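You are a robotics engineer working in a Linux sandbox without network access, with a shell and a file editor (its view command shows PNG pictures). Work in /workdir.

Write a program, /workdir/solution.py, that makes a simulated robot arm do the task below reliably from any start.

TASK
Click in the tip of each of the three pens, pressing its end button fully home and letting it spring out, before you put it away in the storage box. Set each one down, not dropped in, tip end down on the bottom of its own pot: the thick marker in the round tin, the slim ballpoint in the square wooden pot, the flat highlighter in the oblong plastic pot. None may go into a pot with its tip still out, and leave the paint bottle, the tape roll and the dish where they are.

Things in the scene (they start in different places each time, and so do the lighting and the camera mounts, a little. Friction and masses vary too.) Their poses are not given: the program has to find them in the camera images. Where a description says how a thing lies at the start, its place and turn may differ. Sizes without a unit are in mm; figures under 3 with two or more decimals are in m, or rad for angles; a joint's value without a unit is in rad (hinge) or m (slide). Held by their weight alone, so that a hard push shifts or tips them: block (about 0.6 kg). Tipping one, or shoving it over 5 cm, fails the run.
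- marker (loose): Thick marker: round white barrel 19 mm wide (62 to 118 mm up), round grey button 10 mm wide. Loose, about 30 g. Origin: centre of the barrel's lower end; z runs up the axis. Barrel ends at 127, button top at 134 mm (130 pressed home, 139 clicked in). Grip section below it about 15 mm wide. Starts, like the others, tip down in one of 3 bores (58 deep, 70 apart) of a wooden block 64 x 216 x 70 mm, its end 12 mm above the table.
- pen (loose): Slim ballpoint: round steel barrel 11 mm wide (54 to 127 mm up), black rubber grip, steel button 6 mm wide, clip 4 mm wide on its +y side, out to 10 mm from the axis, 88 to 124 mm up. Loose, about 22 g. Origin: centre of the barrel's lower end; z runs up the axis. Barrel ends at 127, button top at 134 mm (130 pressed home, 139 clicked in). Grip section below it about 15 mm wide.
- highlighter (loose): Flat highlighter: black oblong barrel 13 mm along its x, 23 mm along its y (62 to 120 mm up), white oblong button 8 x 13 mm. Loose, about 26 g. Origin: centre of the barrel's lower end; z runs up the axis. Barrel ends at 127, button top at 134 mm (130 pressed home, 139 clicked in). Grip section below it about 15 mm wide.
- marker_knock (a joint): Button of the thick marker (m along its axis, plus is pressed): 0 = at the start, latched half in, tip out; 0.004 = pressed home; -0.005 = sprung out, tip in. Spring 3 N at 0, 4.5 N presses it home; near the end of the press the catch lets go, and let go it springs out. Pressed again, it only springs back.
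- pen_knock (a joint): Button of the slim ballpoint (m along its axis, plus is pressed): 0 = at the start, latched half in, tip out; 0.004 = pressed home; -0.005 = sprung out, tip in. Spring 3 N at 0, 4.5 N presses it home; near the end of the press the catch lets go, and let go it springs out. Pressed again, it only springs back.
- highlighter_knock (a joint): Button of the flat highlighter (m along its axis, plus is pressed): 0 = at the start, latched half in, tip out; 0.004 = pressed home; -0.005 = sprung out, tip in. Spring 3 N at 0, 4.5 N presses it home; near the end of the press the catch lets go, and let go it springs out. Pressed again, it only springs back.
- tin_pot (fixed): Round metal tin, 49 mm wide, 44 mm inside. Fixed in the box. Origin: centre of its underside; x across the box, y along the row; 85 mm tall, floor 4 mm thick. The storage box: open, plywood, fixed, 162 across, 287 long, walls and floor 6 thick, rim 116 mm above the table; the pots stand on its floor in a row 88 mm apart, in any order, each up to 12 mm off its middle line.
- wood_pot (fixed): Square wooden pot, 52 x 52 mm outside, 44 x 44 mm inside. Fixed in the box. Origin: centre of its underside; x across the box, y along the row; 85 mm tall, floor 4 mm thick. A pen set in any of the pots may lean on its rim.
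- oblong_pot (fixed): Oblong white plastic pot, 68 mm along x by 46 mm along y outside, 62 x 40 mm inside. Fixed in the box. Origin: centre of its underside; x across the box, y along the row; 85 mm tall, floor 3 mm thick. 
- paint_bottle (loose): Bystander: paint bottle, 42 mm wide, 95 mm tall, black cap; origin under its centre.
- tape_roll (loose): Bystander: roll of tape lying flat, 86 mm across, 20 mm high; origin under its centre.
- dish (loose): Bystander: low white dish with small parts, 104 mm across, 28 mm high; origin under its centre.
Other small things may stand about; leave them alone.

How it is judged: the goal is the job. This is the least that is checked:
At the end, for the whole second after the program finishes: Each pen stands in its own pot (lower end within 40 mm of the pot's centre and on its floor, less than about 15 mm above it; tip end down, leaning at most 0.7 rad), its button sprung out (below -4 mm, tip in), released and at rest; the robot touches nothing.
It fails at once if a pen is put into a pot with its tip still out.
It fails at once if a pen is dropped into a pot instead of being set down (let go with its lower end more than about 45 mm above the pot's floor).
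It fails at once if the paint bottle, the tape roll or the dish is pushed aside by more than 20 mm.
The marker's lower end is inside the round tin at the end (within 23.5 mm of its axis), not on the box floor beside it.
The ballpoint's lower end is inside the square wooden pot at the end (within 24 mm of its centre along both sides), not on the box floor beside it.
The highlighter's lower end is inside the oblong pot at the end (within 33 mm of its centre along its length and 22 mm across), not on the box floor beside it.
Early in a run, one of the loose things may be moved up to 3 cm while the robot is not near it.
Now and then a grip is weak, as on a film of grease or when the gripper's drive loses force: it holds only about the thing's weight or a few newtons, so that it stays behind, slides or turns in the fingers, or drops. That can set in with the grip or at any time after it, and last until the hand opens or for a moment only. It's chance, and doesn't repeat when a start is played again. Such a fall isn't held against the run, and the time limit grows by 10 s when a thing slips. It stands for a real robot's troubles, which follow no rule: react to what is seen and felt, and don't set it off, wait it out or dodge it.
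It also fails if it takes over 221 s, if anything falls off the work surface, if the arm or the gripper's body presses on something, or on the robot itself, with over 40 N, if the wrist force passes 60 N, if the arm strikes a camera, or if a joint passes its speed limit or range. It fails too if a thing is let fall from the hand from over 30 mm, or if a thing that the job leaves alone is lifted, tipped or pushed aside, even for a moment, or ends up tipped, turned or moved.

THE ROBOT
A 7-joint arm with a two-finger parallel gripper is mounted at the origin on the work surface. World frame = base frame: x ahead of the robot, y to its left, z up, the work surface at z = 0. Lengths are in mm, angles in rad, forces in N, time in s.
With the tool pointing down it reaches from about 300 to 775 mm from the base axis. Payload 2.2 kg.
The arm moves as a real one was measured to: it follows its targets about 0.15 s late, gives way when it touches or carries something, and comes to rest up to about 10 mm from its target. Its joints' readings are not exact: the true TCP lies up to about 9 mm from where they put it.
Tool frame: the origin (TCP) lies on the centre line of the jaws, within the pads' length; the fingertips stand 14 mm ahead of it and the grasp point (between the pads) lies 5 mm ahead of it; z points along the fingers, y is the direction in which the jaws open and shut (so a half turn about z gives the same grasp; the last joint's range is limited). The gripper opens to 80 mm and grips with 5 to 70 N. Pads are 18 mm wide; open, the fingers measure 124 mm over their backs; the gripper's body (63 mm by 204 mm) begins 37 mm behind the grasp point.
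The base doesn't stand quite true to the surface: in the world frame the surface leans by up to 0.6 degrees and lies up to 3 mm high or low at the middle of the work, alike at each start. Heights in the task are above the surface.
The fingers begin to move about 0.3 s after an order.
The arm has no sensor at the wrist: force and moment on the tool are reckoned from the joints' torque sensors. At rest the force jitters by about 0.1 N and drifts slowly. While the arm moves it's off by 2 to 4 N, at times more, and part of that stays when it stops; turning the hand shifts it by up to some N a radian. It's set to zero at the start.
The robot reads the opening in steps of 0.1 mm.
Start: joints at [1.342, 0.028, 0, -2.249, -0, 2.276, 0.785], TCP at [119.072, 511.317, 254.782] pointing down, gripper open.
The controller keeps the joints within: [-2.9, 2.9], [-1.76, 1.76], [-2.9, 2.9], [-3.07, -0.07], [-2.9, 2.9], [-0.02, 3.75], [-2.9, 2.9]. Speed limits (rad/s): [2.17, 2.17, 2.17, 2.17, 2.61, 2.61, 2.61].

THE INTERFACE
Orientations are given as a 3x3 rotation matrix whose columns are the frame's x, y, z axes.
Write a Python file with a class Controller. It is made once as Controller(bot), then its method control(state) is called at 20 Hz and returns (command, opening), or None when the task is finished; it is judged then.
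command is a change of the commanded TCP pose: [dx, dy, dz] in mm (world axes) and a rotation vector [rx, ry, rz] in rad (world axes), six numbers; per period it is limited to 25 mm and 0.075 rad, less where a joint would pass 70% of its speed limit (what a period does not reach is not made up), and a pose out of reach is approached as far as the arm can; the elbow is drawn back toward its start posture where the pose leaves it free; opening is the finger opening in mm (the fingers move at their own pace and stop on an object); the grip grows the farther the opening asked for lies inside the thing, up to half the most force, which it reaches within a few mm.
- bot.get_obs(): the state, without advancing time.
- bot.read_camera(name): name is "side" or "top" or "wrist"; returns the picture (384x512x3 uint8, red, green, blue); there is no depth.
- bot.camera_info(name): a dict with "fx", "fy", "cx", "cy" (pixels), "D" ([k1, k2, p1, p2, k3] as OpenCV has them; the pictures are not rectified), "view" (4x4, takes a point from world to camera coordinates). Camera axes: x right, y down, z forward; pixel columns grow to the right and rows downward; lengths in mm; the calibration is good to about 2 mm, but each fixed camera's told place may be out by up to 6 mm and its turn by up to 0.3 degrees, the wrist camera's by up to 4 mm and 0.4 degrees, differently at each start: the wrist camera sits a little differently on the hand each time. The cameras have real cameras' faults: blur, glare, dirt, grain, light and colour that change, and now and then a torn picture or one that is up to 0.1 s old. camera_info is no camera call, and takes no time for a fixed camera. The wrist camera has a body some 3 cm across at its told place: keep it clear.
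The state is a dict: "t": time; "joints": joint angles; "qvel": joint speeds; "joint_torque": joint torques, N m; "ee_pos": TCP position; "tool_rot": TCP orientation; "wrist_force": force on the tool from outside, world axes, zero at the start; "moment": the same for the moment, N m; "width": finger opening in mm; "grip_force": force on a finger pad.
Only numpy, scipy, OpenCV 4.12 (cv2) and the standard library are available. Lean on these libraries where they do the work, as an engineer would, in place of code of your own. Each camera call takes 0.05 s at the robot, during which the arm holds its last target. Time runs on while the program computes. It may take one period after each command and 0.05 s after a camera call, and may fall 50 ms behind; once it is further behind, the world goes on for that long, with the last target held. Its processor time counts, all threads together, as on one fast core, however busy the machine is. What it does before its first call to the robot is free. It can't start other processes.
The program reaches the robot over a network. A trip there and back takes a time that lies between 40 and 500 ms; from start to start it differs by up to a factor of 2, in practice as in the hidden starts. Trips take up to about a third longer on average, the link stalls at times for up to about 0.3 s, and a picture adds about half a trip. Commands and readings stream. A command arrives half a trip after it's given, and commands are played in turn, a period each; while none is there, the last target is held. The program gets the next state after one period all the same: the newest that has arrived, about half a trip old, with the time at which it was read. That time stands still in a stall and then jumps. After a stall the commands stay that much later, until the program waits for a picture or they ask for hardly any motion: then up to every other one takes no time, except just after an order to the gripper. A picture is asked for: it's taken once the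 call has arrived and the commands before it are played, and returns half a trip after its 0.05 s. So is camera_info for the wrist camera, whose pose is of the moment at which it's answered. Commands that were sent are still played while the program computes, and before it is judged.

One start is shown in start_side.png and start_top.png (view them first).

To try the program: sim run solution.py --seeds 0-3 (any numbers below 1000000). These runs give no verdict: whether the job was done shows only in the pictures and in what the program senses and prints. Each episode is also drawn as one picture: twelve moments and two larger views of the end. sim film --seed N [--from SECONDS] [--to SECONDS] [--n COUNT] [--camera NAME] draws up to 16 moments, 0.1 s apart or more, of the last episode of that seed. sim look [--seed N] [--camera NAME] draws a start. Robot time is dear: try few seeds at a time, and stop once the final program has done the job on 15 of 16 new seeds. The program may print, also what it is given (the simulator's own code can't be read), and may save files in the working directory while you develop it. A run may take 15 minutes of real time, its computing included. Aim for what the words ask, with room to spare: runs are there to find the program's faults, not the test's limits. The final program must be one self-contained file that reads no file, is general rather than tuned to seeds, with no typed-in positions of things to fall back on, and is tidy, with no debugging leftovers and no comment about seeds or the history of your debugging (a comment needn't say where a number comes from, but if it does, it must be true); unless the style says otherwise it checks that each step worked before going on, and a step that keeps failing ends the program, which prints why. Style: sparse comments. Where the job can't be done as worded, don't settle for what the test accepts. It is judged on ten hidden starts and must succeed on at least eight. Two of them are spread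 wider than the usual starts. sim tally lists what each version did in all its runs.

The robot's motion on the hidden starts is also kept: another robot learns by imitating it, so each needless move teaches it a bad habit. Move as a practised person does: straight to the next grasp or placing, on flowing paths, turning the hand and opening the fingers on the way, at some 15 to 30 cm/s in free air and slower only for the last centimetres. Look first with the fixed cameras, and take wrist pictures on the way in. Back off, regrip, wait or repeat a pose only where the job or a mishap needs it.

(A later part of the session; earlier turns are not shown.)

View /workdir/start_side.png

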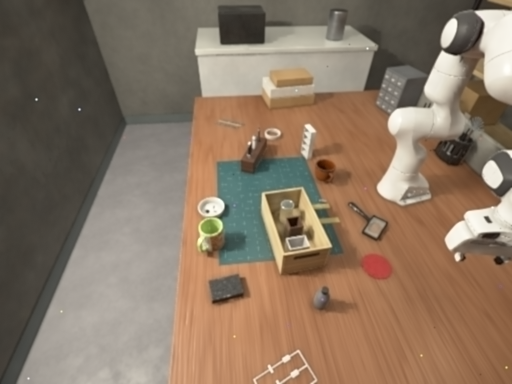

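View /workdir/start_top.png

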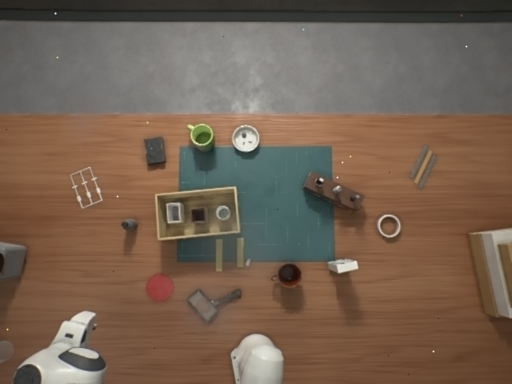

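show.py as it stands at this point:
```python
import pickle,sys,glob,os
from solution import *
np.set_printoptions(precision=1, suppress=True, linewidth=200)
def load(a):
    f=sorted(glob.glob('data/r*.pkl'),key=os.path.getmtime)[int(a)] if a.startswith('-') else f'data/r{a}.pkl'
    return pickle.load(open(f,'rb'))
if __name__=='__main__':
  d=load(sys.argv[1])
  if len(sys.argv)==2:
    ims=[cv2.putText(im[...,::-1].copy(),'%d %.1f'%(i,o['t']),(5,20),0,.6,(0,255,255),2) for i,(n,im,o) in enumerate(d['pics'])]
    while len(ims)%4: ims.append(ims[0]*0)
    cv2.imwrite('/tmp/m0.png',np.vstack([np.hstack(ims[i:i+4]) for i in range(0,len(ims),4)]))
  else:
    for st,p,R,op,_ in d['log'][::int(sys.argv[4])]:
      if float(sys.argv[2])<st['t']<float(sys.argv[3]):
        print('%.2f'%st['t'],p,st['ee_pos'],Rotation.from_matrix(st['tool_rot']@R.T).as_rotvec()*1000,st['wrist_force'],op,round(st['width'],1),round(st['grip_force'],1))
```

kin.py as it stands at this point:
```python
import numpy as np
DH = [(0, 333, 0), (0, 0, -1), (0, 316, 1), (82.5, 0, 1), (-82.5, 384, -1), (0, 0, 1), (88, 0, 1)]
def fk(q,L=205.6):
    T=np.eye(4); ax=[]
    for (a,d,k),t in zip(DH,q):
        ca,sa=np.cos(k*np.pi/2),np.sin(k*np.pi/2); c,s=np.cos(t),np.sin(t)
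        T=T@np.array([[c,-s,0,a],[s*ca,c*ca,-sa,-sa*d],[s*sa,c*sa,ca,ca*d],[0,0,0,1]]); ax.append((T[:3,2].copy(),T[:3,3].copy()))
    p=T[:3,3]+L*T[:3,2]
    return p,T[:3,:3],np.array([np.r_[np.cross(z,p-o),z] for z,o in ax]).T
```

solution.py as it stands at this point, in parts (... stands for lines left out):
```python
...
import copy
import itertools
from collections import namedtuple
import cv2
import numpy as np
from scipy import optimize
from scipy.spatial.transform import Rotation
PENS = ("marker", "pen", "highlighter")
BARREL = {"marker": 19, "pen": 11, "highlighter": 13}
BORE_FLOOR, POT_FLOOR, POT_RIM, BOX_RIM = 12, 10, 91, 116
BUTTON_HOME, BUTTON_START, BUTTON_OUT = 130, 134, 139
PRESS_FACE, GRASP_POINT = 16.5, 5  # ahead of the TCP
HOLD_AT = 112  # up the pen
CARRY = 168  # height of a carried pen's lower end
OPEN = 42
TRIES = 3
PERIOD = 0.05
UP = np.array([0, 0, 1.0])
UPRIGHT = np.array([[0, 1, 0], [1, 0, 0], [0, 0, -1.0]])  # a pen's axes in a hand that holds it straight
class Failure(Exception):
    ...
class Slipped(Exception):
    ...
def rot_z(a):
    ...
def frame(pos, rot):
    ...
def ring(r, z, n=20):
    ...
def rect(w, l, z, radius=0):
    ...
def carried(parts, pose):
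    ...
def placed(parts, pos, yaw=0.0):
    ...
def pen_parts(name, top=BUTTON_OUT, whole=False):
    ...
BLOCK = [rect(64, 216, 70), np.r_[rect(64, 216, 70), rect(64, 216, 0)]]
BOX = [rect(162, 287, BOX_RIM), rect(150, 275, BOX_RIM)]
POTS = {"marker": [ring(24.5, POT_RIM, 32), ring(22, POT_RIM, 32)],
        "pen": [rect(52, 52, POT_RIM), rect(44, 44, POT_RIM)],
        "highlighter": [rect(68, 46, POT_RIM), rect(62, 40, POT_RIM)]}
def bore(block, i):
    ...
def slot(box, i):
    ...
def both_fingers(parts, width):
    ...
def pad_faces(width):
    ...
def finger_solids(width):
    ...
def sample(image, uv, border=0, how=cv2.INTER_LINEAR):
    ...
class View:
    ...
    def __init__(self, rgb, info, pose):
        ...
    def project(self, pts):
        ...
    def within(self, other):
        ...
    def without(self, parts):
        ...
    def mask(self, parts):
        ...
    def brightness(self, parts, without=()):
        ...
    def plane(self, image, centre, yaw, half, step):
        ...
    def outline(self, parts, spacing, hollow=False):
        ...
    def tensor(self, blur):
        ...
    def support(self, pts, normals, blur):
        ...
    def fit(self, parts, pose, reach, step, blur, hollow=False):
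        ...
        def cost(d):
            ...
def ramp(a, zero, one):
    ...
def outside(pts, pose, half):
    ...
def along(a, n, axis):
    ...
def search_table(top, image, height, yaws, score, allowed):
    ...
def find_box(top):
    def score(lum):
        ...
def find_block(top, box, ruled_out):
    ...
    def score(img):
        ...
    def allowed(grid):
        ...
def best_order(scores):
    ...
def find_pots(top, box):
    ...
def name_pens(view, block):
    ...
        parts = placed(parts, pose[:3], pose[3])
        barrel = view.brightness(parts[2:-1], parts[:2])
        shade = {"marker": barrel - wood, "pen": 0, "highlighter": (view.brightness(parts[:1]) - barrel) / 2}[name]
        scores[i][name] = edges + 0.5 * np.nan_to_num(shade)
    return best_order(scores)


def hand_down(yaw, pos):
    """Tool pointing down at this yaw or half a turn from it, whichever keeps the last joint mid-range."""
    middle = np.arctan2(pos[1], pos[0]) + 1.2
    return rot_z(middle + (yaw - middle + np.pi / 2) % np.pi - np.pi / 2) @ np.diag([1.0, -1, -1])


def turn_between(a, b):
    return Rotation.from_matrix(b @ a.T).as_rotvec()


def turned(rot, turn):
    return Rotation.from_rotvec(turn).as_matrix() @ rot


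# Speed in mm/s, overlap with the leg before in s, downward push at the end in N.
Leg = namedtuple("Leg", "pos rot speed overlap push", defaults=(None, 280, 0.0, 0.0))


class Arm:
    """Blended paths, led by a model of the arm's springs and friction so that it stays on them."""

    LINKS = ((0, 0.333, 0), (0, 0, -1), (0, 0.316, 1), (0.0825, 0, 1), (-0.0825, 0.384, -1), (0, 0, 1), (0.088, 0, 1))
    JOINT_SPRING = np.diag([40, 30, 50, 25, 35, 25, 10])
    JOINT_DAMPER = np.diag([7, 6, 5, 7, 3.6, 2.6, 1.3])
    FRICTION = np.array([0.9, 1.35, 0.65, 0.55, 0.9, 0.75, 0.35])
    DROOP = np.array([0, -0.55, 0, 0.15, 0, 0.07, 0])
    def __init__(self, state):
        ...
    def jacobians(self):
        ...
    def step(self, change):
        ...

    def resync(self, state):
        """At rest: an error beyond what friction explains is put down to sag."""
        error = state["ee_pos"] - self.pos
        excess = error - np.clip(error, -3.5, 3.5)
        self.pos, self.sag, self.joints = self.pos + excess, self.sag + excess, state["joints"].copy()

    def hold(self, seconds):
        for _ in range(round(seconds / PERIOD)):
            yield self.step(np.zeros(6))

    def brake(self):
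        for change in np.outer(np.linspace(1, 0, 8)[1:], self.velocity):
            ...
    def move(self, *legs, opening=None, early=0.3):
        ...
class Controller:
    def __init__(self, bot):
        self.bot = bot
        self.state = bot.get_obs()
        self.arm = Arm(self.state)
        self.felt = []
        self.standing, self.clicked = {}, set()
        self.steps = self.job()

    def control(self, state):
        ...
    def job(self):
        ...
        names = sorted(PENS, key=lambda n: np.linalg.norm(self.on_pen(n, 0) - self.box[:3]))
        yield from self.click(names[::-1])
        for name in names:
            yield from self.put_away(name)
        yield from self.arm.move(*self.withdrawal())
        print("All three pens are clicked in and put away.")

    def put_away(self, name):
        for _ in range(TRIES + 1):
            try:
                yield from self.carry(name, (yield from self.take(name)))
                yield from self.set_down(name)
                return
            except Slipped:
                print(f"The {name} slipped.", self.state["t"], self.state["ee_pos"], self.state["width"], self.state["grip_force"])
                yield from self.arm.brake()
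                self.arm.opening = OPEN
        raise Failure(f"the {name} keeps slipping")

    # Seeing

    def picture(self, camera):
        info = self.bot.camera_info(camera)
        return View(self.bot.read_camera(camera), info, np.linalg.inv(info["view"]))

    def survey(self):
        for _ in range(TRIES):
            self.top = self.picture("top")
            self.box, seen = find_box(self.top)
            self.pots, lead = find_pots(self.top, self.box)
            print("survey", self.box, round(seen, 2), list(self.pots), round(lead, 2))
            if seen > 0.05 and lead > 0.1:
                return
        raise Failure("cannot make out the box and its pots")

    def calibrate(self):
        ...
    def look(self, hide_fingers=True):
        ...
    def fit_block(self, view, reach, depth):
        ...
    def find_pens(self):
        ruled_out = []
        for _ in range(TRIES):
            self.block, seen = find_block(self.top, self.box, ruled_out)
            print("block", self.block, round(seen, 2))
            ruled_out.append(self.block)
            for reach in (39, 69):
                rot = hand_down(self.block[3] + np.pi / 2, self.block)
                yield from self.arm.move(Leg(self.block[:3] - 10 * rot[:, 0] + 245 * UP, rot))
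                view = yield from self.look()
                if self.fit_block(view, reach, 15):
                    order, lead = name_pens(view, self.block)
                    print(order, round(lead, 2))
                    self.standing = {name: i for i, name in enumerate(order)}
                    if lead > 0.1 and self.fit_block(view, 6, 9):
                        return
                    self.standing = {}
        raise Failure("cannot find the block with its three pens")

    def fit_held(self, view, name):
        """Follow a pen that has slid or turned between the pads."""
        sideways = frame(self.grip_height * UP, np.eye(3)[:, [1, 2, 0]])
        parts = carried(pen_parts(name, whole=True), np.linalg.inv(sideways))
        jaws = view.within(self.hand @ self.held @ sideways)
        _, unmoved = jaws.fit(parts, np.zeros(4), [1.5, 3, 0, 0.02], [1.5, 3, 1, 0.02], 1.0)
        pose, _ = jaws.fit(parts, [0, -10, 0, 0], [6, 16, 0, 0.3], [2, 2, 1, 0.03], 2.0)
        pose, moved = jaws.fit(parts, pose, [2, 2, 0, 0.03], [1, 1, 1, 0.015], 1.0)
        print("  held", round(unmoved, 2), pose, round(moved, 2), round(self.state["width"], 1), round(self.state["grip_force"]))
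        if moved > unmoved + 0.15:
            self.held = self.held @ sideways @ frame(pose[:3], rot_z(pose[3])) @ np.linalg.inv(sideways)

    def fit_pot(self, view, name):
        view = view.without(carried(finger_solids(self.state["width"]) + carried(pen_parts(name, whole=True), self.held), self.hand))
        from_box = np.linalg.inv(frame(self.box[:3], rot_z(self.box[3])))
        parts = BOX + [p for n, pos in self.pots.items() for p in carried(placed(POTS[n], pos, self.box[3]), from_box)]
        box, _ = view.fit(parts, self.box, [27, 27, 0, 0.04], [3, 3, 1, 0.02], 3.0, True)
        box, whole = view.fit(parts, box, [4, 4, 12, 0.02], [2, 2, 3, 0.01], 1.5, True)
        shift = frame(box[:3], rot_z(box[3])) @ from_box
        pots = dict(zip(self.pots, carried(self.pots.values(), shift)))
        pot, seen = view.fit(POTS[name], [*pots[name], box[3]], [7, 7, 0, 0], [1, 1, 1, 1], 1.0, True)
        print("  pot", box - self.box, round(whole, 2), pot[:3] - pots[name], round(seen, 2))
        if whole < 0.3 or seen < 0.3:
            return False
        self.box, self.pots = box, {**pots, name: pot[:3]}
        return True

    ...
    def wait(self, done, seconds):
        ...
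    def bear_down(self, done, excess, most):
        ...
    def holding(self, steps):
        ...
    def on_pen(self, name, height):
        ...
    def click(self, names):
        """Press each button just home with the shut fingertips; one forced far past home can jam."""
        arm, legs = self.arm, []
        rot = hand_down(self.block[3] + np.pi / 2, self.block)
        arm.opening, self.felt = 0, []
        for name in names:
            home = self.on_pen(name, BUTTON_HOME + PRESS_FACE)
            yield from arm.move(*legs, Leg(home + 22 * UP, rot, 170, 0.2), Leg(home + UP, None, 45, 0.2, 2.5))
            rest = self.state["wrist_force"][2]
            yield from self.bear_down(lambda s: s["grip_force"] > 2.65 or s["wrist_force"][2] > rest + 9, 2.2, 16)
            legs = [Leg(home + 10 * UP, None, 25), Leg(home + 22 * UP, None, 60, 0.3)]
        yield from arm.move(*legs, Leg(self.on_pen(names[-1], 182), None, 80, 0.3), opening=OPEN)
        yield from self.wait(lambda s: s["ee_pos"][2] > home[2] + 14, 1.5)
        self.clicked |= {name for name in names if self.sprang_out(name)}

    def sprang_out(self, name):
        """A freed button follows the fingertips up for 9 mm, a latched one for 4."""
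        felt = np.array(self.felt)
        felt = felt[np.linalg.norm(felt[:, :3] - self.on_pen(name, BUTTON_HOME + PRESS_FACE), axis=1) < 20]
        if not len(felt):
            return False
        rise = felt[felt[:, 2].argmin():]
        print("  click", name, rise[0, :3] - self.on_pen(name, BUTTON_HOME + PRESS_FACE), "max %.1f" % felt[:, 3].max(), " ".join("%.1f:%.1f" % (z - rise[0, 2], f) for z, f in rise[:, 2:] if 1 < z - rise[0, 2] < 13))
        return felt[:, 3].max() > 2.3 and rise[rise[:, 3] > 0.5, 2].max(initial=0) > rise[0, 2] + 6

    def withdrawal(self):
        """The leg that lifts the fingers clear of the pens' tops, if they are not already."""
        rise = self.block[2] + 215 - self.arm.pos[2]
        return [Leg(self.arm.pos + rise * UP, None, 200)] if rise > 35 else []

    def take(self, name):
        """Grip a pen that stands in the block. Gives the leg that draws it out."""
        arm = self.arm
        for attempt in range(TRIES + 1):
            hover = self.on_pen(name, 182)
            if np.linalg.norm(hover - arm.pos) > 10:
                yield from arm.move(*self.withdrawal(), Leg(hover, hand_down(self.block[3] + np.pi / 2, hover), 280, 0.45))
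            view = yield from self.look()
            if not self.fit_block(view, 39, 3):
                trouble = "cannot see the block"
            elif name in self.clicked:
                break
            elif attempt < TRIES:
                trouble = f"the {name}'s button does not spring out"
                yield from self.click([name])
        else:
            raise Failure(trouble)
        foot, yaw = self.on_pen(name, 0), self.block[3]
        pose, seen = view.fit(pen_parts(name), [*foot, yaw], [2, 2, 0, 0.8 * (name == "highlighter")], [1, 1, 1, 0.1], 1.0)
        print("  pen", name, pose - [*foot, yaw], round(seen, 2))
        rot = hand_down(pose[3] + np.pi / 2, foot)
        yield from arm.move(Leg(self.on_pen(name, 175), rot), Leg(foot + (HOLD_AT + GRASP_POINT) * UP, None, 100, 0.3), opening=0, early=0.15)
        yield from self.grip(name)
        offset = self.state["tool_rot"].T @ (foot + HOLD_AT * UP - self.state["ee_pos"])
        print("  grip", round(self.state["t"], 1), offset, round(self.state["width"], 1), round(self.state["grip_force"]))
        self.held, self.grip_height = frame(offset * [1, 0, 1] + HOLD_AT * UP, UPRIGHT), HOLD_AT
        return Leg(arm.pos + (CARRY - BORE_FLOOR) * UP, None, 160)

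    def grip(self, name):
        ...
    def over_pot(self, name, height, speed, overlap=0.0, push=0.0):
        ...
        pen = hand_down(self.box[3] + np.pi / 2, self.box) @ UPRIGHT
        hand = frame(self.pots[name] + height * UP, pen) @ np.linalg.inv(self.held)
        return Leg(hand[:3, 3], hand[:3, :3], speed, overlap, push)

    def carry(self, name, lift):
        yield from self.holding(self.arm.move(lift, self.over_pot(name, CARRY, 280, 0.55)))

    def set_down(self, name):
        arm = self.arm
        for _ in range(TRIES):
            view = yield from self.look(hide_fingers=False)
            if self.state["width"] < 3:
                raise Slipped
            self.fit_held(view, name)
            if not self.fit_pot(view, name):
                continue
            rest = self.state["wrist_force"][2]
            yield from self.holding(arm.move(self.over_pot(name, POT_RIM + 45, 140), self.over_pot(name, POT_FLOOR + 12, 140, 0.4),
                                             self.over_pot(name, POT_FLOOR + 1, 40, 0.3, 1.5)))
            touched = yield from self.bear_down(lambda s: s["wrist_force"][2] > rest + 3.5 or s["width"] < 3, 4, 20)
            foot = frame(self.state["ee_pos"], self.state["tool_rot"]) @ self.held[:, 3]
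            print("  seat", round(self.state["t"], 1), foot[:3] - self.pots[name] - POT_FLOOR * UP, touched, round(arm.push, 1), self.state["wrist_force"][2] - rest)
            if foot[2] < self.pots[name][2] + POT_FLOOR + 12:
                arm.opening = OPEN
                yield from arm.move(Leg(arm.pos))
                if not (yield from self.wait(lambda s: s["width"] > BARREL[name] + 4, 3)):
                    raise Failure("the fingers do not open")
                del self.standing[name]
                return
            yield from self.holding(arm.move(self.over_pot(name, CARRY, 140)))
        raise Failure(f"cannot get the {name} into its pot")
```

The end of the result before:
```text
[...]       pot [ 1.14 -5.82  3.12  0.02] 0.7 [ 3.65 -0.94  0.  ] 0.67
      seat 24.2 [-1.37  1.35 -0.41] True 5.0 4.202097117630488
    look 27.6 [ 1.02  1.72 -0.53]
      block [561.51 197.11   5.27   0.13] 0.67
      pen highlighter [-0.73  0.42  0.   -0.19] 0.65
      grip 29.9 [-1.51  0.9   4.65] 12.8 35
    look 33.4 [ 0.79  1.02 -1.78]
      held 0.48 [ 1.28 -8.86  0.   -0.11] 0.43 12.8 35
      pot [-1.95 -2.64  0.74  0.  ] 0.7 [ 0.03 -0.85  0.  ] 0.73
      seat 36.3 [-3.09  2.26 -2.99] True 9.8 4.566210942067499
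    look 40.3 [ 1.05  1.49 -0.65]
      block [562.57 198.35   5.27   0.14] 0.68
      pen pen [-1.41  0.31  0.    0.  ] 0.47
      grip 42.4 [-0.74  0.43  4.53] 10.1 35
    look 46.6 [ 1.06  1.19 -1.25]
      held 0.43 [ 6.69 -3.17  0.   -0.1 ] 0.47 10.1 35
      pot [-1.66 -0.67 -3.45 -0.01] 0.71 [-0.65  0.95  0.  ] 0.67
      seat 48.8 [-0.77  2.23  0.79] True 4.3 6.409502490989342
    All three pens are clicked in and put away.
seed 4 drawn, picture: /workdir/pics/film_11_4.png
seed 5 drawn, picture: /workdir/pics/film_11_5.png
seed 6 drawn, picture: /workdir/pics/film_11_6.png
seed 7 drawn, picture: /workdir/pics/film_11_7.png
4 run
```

```bash
cd /workdir; python3 - <<'E'
s=open('solution.py').read()
def rep(a,b):
    global s
    assert s.count(a)==1,a
    s=s.replace(a,b)
rep("16.5, 5","15, 5")
rep('''def hand_down(''','''def stands_in(view, name, pot):
    """Edge evidence for the pen standing in this pot, at any lean."""
    leans = np.r_[np.zeros((1, 3)), ring(0.11, 0, 6), ring(0.22, 0, 12), ring(0.33, 0, 18)]
    parts = [np.c_[p[:, :2], np.maximum(p[:, 2], 85)] for p in pen_parts(name)[:-1]]
    return max(view.within(frame(pot + POT_FLOOR * UP, turned(np.eye(3), lean)))
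               .fit(parts, [0, 0, 0, yaw], [14, 14, 0, 0], [2, 2, 1, 1], 1.2)[1]
               for lean in leans for yaw in ((-0.5, 0, 0.5) if name == "highlighter" else (0,)))


def find_fallen(before, after, allowed):
    """A pen-shaped streak of change between two top pictures."""
    change = cv2.GaussianBlur(after.log - before.log, (0, 0), 0.8)
    change = np.minimum(np.linalg.norm(change - cv2.blur(change, (41, 41)), axis=2), 0.4)

    def score(img):
        streak = cv2.blur(img, (41, 3))
        return streak - np.maximum(np.roll(streak, 7, 0), np.roll(streak, -7, 0))

    return search_table(after, change, 7, np.radians(np.arange(-90, 90, 4)), score, allowed)


def fit_lying(view, name, guess):
    """Pose of the middle of a lying pen, its y towards the button."""
    parts = [p[:, [1, 2, 0]] - [0, 70, 0] for p in pen_parts(name, whole=True)]
    parts = parts[2:] + parts[1:2]
    fits = []
    for flip in (0, np.pi):
        pose, _ = view.fit(parts, guess + [0, 0, 0, flip], [33, 33, 0, 0.2], [3, 3, 1, 0.04], 2.5)
        fits.append(view.fit(parts, pose, [4, 4, 0, 0.04], [1, 1, 1, 0.02], 1.0))
    print("  lying", fits)
    return max(fits, key=lambda f: f[1])


def hand_down(''')
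open('solution.py','w').write(s)
E
cat > t12.py <<'E'
from show import *
import time
np.set_printoptions(precision=2)
for r in ('110945109','112193277','108183127','112393417'):
    d=load(r); c=Controller.__new__(Controller); c.lens=d['info']['wrist']; c.mount=d['mount']
    top=View(d['pics'][0][1],d['info']['top'],np.linalg.inv(d['info']['top']['view'])); c.box,_=find_box(top); c.pots,_=find_pots(top,c.box); done=[]
    for _,im,s in d['pics']:
        if s['ee_pos'][2]>270 and s['width']<30:
            n=min(PENS,key=lambda n:abs(BARREL[n]-.5-s['width']))
            c.state=s; c.hand=frame(s['ee_pos'],s['tool_rot']); v=View(im,c.lens,c.hand@c.mount); v.hidden[-22:]=1
            c.held=frame(np.array([0,0,117.]),UPRIGHT); c.fit_pot(v,n)
            v=v.without(carried(finger_solids(s['width'])+carried(pen_parts(n,whole=True),c.held),c.hand))
            t=time.process_time()
            print([(m,m in done,round(float(stands_in(v,m,c.pots[m])),2),round((c.pots[m]-s['ee_pos'])@s['tool_rot'][:,0])) for m in PENS],time.process_time()-t); done.append(n)
E
python3 t12.py | grep -v pot
cat > t13.py <<'E'
from solution import *
lo=np.array([-2.9,-1.76,-2.9,-3.07,-2.9,-.02,-2.9]);hi=np.array([2.9,1.76,2.9,-.07,2.9,3.75,2.9])
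from kin import fk
q0=np.array([1.342,0.028,0,-2.249,0,2.276,0.785]); st=dict(ee_pos=fk(q0)[0],tool_rot=hand_down(1.342,[119,511]),joints=q0)
def ok(legs):
    a=Arm(st); m=9;v=0
    for l in legs:
        for _ in a.move(l): m=min(m,(a.joints-lo).min(),(hi-a.joints).min()); v=max(v,abs(a.rates).max())
    return m if v<1.5 else -v
def tilt(yaw,t): 
    R=rot_z(yaw)@np.diag([1.,-1,-1]); return turned(R,t*R[:,1])
print(tilt(0,.785).round(2))
for p in ([450,0],[550,100],[550,-150],[650,0]):
    p=np.array([*p,20.]); az=np.arctan2(p[1],p[0]); n=Leg(p+230*UP,tilt(az+.785,0))
    print('pick',p,[round(ok([n,Leg(p+150*UP,tilt(y,-.785)),Leg(p)]),1) for y in np.radians(np.arange(0,360,30))])
for p in ([450,250],[450,-250],[550,-350],[560,150],[680,-200],[680,150]):
    p=np.array([*p,125.]); az=np.arctan2(p[1],p[0]); n=Leg(p+170*UP,tilt(az+.785,0))
    print('put',p,[round(ok([n,Leg(p+170*UP,tilt(y,.65)),Leg(p)]),1) for y in np.radians(np.arange(0,360,30))])
E
python3 t13.py | sed 's/np.float64//g'
```

```text
[('marker', False, 0.38, 77), ('pen', False, 0.41, -7), ('highlighter', False, 0.72, -95)] 0.74229513
[('marker', False, 0.52, 3), ('pen', True, 0.96, -86), ('highlighter', False, 0.45, -175)] 0.3693480339999997
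[('marker', True, -0.0, 178), ('pen', True, 0.71, 89), ('highlighter', False, 0.41, 2)] 0.6960093759999997
[('marker', False, 0.87, -194), ('pen', False, 0.72, -19), ('highlighter', False, 0.86, -106)] 0.3991907170000002
[('marker', False, 0.81, -91), ('pen', True, 0.66, 84), ('highlighter', False, 0.6, -3)] 0.7423876119999999
[('marker', False, 0.66, -1), ('pen', True, -0.0, 174), ('highlighter', True, 0.63, 87)] 0.702261537
[('marker', False, -0.0, -182), ('pen', False, 0.81, -92), ('highlighter', False, 0.52, -4)] 0.7174227719999999
[('marker', False, 0.53, -1), ('pen', False, 0.38, 87), ('highlighter', True, -0.0, 176)] 0.5919279619999998
[('marker', True, 0.84, -91), ('pen', False, 0.58, -3), ('highlighter', True, 0.71, 85)] 0.7591880520000007
[('marker', False, 0.49, -10), ('pen', False, 0.12, -186), ('highlighter', False, 0.84, -95)] 0.3907453709999995
[('marker', True, 0.6, 79), ('pen', False, 0.89, -97), ('highlighter', False, 0.77, -7)] 0.7310809100000011
[('marker', True, -0.0, 171), ('pen', False, 0.54, -3), ('highlighter', True, 0.56, 86)] 0.7020751100000009
[[ 0.71  0.    0.71]
 [ 0.   -1.    0.  ]
 [ 0.71  0.   -0.71]]
pick [450.   0.  20.] [(0.3), (0.3), (0.3), (0.3), (0.3), (0.3), (-1.9), (-9.2), (0.3), (0.3), (0.3), (0.3)]
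pick [550. 100.  20.] [(0.6), (0.6), (0.6), (0.6), (0.6), (0.6), (-1.8), (-4.9), (0.6), (0.6), (0.6), (0.6)]
pick [ 550. -150.   20.] [(0.3), (0.3), (0.3), (0.3), (0.3), (-1.8), (-4.9), (0.3), (0.3), (0.3), (0.3), (0.3)]
pick [650.   0.  20.] [(-5.4), (0.5), (0.6), (0.6), (0.6), (0.6), (-3.1), (-2.4), (0.6), (0.6), (0.6), (0.4)]
put [450. 250. 125.] [(-2.0), (-5.3), (-2.1), (0.6), (0.7), (0.7), (0.7), (0.5), (0.2), (-0.5), (-0.3), (-0.2)]
put [ 450. -250.  125.] [(-4.1), (0.2), (0.2), (0.2), (0.2), (0.2), (0.1), (-0.5), (-0.3), (-0.2), (-1.8), (0.1)]
put [ 550. -350.  125.] [(0.2), (0.2), (0.2), (0.2), (0.2), (-0.1), (0.0), (-0.2), (0.0), (0.2), (-1.8), (-1.9)]
put [560. 150. 125.] [(-3.1), (-2.3), (-1.5), (0.6), (0.6), (0.6), (0.6), (0.3), (-0.5), (-0.3), (-0.1), (-1.6)]
put [ 680. -200.  125.] [(0.5), (0.5), (0.5), (0.5), (-10.5), (-22.8), (-21.2), (-46.1), (0.0), (0.3), (0.5), (0.4)]
put [680. 150. 125.] [(0.4), (0.6), (0.7), (0.7), (0.7), (-4.7), (-37.6), (-20.2), (-0.3), (-0.0), (0.2), (0.6)]
```

```bash
cd /workdir; python3 - <<'E'
s=open('solution.py').read()
def rep(a,b):
    global s
    assert s.count(a)==1,a
    s=s.replace(a,b)
def between(a,b,new):
    global s
    i=s.index(a); j=s.index(b,i); s=s[:i]+new+s[j:]
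between('def stands_in','def fit_lying','''def changed(before, after):
    change = cv2.GaussianBlur(after.log - before.log, (0, 0), 0.8)
    return np.minimum(np.linalg.norm(change - cv2.blur(change, (41, 41)), axis=2), 0.5)


def streak_score(change):
    streak = cv2.blur(change, (41, 3))
    return streak - np.maximum(np.roll(streak, 7, 0), np.roll(streak, -7, 0))


def clutter(top):
    """Where the top picture stands out from its surroundings."""
    around = np.log(cv2.medianBlur(top.rgb, 41).astype(np.float32) + 12)
    return np.float32(abs(cv2.blur(top.log, (2, 2)) - around).max(2) > 0.55)


''')
rep('''def hand_down(yaw, pos):
    """Tool pointing down at this yaw or half a turn from it, whichever keeps the last joint mid-range."""
    middle = np.arctan2(pos[1], pos[0]) + 1.2
    return rot_z(middle + (yaw - middle + np.pi / 2) % np.pi - np.pi / 2) @ np.diag([1.0, -1, -1])
''','''def heading(v):
    return np.arctan2(v[1], v[0])


def hand_at(yaw, tilt=0.0):
    """Tool pointing down, then tilted about the jaws' axis so that its camera side rises."""
    return Rotation.from_euler("ZYX", [yaw, -tilt, np.pi]).as_matrix()


def across(pose):
    """Tool down, jaws along this pose's x, in the way round that keeps the last joint mid-range."""
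    middle = heading(pose) + 1.2
    return hand_at(middle + (pose[3] - middle) % np.pi - np.pi / 2)
''')
s=s.replace("hand_down(self.block[3] + np.pi / 2, self.block)","across(self.block)").replace("hand_down(self.block[3] + np.pi / 2, hover)","across(self.block)").replace("hand_down(pose[3] + np.pi / 2, foot)","across(pose)")
rep('''    JOINT_SPRING =''','''    RANGE = np.array([[-2.9, -1.76, -2.9, -3.07, -2.9, -0.02, -2.9], [2.9, 1.76, 2.9, -0.07, 2.9, 3.75, 2.9]])
    JOINT_SPRING =''')
rep('''    def hold(self, seconds):''','''    def can_run(self, *legs):
        model = copy.copy(self)
        return all(abs(model.rates).max() < 1.5 and (np.diff([self.RANGE[0], model.joints, self.RANGE[1]], axis=0) > 0.08).all()
                   for _ in model.move(*legs))

    def hold(self, seconds):''')
rep('''        self.felt = []
        self.standing''','''        self.start = Leg(self.arm.pos, self.arm.rot, 280, 0.5)
        self.felt = []
        self.standing''')
between('    def put_away','    # Seeing','''    def put_away(self, name):
        for _ in range(TRIES + 1):
            try:
                if name in self.standing:
                    lift = yield from self.take(name)
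                elif (lying := (yield from self.search(name))) is None:
                    return
                else:
                    lift = yield from self.pick_up(name, lying)
                yield from self.holding(self.arm.move(*lift, self.viewpoint(name)))
                yield from self.set_down(name)
                self.standing.pop(name, None)
                return
            except Slipped:
                print(f"The {name} slipped.", self.state["t"], self.state["ee_pos"], self.state["width"], self.state["grip_force"])
                if name in self.standing and np.linalg.norm((self.state["ee_pos"] - self.on_pen(name, 0))[:2]) > 25:
                    del self.standing[name]
                self.arm.opening = OPEN
                yield from self.arm.brake()
        raise Failure(f"the {name} keeps slipping")

''')
rep('''            if seen > 0.05 and lead > 0.1:
''','''            if seen > 0.05 and lead > 0.1:
                self.pots_from_top = self.pots
''')
between('    def fit_held','    def fit_pot','''    def fit_held(self, view, name):
        """Follow a pen that has plainly slid or turned between the pads."""
        jaws, axis = np.array([0, 1, 0]), self.held[:3, 2]
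        pivot = frame(GRASP_POINT * UP, np.c_[np.cross(axis, jaws), axis, jaws])
        held = np.linalg.inv(pivot) @ self.held
        view, parts = view.within(self.hand @ pivot), carried(pen_parts(name, whole=True), held)
        _, unmoved = view.fit(parts, np.zeros(4), [1.5, 3, 0, 0.02], [1.5, 3, 1, 0.02], 1.0)
        pose, _ = view.fit(parts, [0, -8, 0, 0], [4, 14, 0, 0.3], [2, 2, 1, 0.03], 2.0)
        pose, moved = view.fit(parts, pose, [2, 2, 0, 0.03], [1, 1, 1, 0.015], 1.0)
        print("  held", round(unmoved, 2), pose, round(moved, 2), round(self.state["width"], 1), round(self.state["grip_force"]))
        if unmoved < 0.33 and moved > unmoved + 0.15:
            self.held = pivot @ frame(pose[:3], rot_z(pose[3])) @ held

''')
between('        rise = felt[felt','    def withdrawal','''        height, force = felt[felt[:, 2].argmin():, 2:].T
        height = height - height[0]
        print("  click", name, felt[felt[:, 2].argmin(), :3] - self.on_pen(name, BUTTON_HOME + PRESS_FACE), "max %.1f" % felt[:, 3].max(), " ".join("%.1f:%.1f" % zf for zf in zip(height, force) if 1 < zf[0] < 13))
        followed = height[force > 0.2].max(initial=0)
        readings_lost = followed > 2.5 and not ((height > followed) & (height < 8)).any()
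        return felt[:, 3].max() > 2.5 and (followed > 5.5 or readings_lost)

''')
rep("Leg(home + 10 * UP, None, 25)","Leg(home + 10 * UP, None, 20)")
rep("Gives the leg that draws it out.","Gives the legs that draw it out.")
between('        rot = across(pose)','    def set_down','''        if seen < 0.25:
            del self.standing[name]
            raise Slipped
        yield from arm.move(Leg(self.on_pen(name, 175), across(pose)), Leg(foot + (HOLD_AT + GRASP_POINT) * UP, None, 100, 0.3),
                            opening=0, early=0.15)
        yield from self.grip(foot + HOLD_AT * UP, UPRIGHT, BARREL[name])
        self.stance = across(self.box) @ UPRIGHT
        return [Leg(arm.pos + (CARRY - BORE_FLOOR) * UP, None, 160)]

    def grip(self, point, rot, width):
        firm = yield from self.wait(lambda s: s["grip_force"] > 10 or s["width"] < 3, 1.2 + 2 * self.lag)
        if not firm or abs(self.state["width"] - width) > 5:
            raise Slipped
        offset = self.state["tool_rot"].T @ (point - self.state["ee_pos"])
        print("  grip", round(self.state["t"], 1), offset, round(self.state["width"], 1), round(self.state["grip_force"]))
        self.held = frame(offset * [1, 0, 1] - HOLD_AT * rot[:, 2], rot)

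    def viewpoint(self, name):
        yaw = heading(self.over_pot(name, CARRY).rot[:, 0])
        return Leg(self.pots[name] + (CARRY + HOLD_AT + GRASP_POINT) * UP, hand_at(yaw), 280, 0.55)

    def over_pot(self, name, height, speed=140, overlap=0.0, push=0.0):
        """The leg that stands the held pen in line with its pot, lower end at this height."""
        foot = self.pots[name] + height * UP - 40 * self.stance[:, 2] * [1, 1, 0]
        hand = frame(foot, self.stance) @ np.linalg.inv(self.held)
        return Leg(hand[:3, 3], hand[:3, :3], speed, overlap, push)

    def insertion(self, name):
        mouth = self.over_pot(name, POT_RIM + 45)
        blend = 0.4 if mouth.rot[2, 2] < -0.99 else 0.0
        return [mouth, self.over_pot(name, POT_FLOOR + 12, 140, blend), self.over_pot(name, POT_FLOOR + 1, 40, 0.3, 1.5)]

''')
between('            yield from self.holding(arm.move(self.over_pot(name, POT_RIM + 45','            touched =','''            yield from self.holding(arm.move(*self.insertion(name)))
''')
rep('''                arm.opening = OPEN
                yield from arm.move(Leg(arm.pos))
                if not (yield from self.wait(lambda s: s["width"] > BARREL[name] + 4, 3)):''','''                arm.opening, gripped = OPEN, self.state["width"]
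                yield from arm.move(Leg(arm.pos))
                if not (yield from self.wait(lambda s: s["width"] > gripped + 4, 3)):''')
rep('''                del self.standing[name]
                return
            yield from self.holding(arm.move(self.over_pot(name, CARRY, 140)))''','''                return
            yield from self.holding(arm.move(self.over_pot(name, CARRY), self.viewpoint(name)._replace(overlap=0)))''')
s+='''
    # After a fall

    def search(self, name):
        """Compare the top picture with the first one. None if the pen fell into its own pot."""
        arm = self.arm
        bend = Leg(np.array([450, max(arm.pos[1], 200), self.start.pos[2]]), hand_at(1.0), 280, 0.4)
        yield from arm.move(*self.withdrawal(), bend, self.start)
        yield from arm.hold(0.2)
        top = self.picture("top")
        change = changed(self.top, top)
        guess, streak = search_table(top, change, 7, np.radians(np.arange(-90, 90, 4)), streak_score,
                                     lambda g: outside(g, self.box, (90, 150)) & outside(g, self.block, (40, 110)))
        mouths = {n: top.plane(change, p + POT_RIM * UP, 0, (18, 18), 3)[0].mean() for n, p in self.pots_from_top.items()}
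        print("  search", guess, round(streak, 2), mouths)
        if streak > 0.1:
            return guess
        if mouths[name] < 0.1:
            raise Failure(f"the {name} fell where it cannot be seen or reached")
        print(f"The {name} fell into its own pot.")

    def has_room(self, hand):
        """Whether the fingers and the gripper's body fit at this low pose."""
        body = np.mgrid[-32:33:16, -102:103:12, -110:-31:13].reshape(3, -1).T
        fingers = np.mgrid[-10:11:10, -45:46:15, -30:15:11].reshape(3, -1).T
        pts = np.concatenate(carried([body, fingers], hand))
        in_box = ~outside(pts, self.box, (89, 151)) & (pts[:, 2] < BOX_RIM + 10)
        in_block = ~outside(pts, self.block, (40, 116)) & (pts[:, 2] < (160 if self.standing else 80))
        low = pts[(pts[:, 2] < 100) & outside(pts, self.box, (115, 175)) & outside(pts, self.block, (65, 140))]
        busy = sample(clutter(self.top), self.top.project(low * [1, 1, 0.5])[None]).sum() if len(low) else 0
        print("  room", in_box.sum(), in_block.sum(), busy)
        return not in_box.any() and not in_block.any() and busy < 5

    def pick_up(self, name, guess):
        """Grip a lying pen with the hand tilted 45 degrees, so that the opposite tilt stands it up."""
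        arm = self.arm
        over = Leg(guess[:3] + 215 * UP, hand_at(heading(guess) + 0.8))
        yield from arm.move(over)
        table = self.block[2]
        pose, seen = fit_lying((yield from self.look()), name, guess + [0, 0, table + 7.5, 0])
        if seen < 0.3:
            raise Failure(f"cannot make out the fallen {name}")
        lying = rot_z(pose[3])[:, [2, 0, 1]]
        point = pose[:3] + (HOLD_AT - 70) * lying[:, 2]
        rot = hand_at(heading(-lying[:, 2]), np.pi / 4)
        tcp = np.r_[point[:2], table + 13] - GRASP_POINT * rot[:, 2]
        approach = [Leg(tcp + 190 * UP, rot), Leg(tcp + 20 * UP, None, 160, 0.2), Leg(tcp + 3 * UP, None, 40, 0.3)]
        lift = [Leg(tcp + 240 * UP, None, 160), Leg(over.pos + 70 * UP, over.rot, 280, 0.3)]
        if not self.has_room(frame(tcp, rot)) or not arm.can_run(*approach, *lift):
            raise Failure(f"the {name} lies where the hand cannot get at it")
        self.held = np.linalg.inv(frame(tcp, rot)) @ frame(point - HOLD_AT * lying[:, 2], lying)
        for yaw in self.box[3] + np.array([np.pi, 0]):
            self.stance = hand_at(yaw, 0.14 - np.pi / 4) @ self.held[:3, :3]
            if arm.can_run(self.viewpoint(name), *self.insertion(name)):
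                break
        else:
            raise Failure(f"cannot reach the pot with the {name} held aslant")
        yield from arm.move(*approach)
        yield from arm.hold(self.lag)
        rest = self.state["wrist_force"][2]
        yield from self.bear_down(lambda s: s["wrist_force"][2] > rest + 3, 3, 14)
        yield from arm.move(Leg(arm.pos + UP), opening=0)
        yield from self.grip(point, self.held[:3, :3], 23 if name == "highlighter" else BARREL[name])
        return lift
'''
open('solution.py','w').write(s)
E
cat > inject.py <<'E'

# dev only: make the fingers let go for a moment at a chosen point of a carry
Logged = Controller
class Controller(Logged):
    PLAN = __PLAN__
    def holding(s, steps):
        rule = None
        if s.arm.pos[2] < 140 and s.arm.opening == 0 and s.arm.rot[2, 2] < -.99 and np.linalg.norm(s.arm.pos[:2]-s.block[:2]) < 90:
            s.n += 1; s.rule = s.PLAN.get(s.n); s.p0 = s.arm.pos.copy(); s.left = None
        for c in Logged.holding(s, steps):
            r = getattr(s, 'rule', None)
            if r and s.left is None:
                p = s.arm.pos
                hit = {'lift': p[2] > s.p0[2] + r[1], 'away': np.linalg.norm((p - s.p0)[:2]) > r[1],
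                       'pot': p[2] < r[1] and np.linalg.norm((p - s.p0)[:2]) > 100}[r[0]]
                if hit: s.left = 5; print('INJECT', r, p)
            if r and s.left:
                s.left -= 1; c = c[0], 27
            yield c
E
mk(){ cat solution.py hook.py > dev.py; sed "s/__PLAN__/$1/" inject.py >> dev.py; }; declare -f mk > mk.sh
mk "{1:('lift',0),2:('pot',283),3:('away',110)}"; sim run dev.py --seeds 14
```

```text
seed 14: ran (39.53 s, 1.24 s of it while the program computed)
  peaks (forces smoothed over 0.04 s; joint_speed as a share of its limit): {'wrist_N': 7.96, 'joint_speed': 0.43}
  printed:
    data/r102523682.pkl
    survey [ 516.03 -289.1     0.      0.13] 0.2 ['marker', 'pen', 'highlighter'] 0.66
    calibrate [-2.82  0.38 -2.3   0.  ] 0.6 lag 0.55
    block [611.1  237.94   0.     0.59] 1.06
    look 5.2 [ 2.35  1.09 -1.07]
      block [616.98 222.16   8.75   0.65] 0.69
    ('highlighter', 'pen', 'marker') 0.54
      block [616.5  222.46   7.54   0.66] 0.68
      click marker [-1.79 -0.96 -2.15] max 3.6 1.4:1.7 3.2:1.5 5.7:1.3 7.3:1.1 8.5:1.0 11.9:0.0
      click pen [-1.72 -0.42 -2.4 ] max 4.2 2.7:1.6 4.3:1.4 6.6:1.2 9.0:0.9 11.6:0.0
      click highlighter [-1.61 -0.14 -2.29] max 4.7 1.9:1.7 3.8:1.5 6.2:1.2 8.7:1.0 10.5:0.0
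    look 16.7 [-1.09  0.5   1.97]
      block [616.03 224.19   6.71   0.66] 0.67
      pen highlighter [ 0.19  0.32  0.   -0.05] 0.64
      grip 18.8 [-0.91  0.3   4.73] 12.8 35
    INJECT ('lift', 0) [658.88 168.84 136.03]
    The highlighter slipped. 20.0333 [658.58 170.28 227.46] 1.584 0.0
    look 22.0 [ 1.59  1.12 -0.46]
      block [616.09 224.36   7.06   0.66] 0.67
      pen highlighter [-0.02  0.54  0.   -0.05] 0.66
      grip 24.1 [-1.02  0.25  4.93] 12.8 35
    look 27.8 [-0.42  1.29 -0.47]
      held 0.5 [  1.41 -22.62   0.    -0.27] 0.39 12.8 35
      pot [ -4.73 -13.6    1.62  -0.  ] 0.81 [0.6  0.05 0.  ] 0.77
    INJECT ('pot', 283) [ 495.31 -203.97  282.71]
    The highlighter slipped. 29.125 [ 490.86 -213.76  187.1 ] 2.3040000000000003 0.0
      search [689.1  198.68   0.     1.43] 0.14 {'marker': np.float32(0.05097433), 'pen': np.float32(0.11341191), 'highlighter': np.float32(0.33078387)}
    look 38.0 [ 2.43  1.51 -0.71]
      lying [(array([690.86, 221.78,  14.56,   1.59]), np.float64(0.15140895428482215)), (array([692.95, 221.74,  14.56,   4.69]), np.float64(0.21391677996358913))]
    Stopped: cannot make out the fallen highlighter
seed 14 drawn, picture: /workdir/pics/film_12_14.png
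1 run
```

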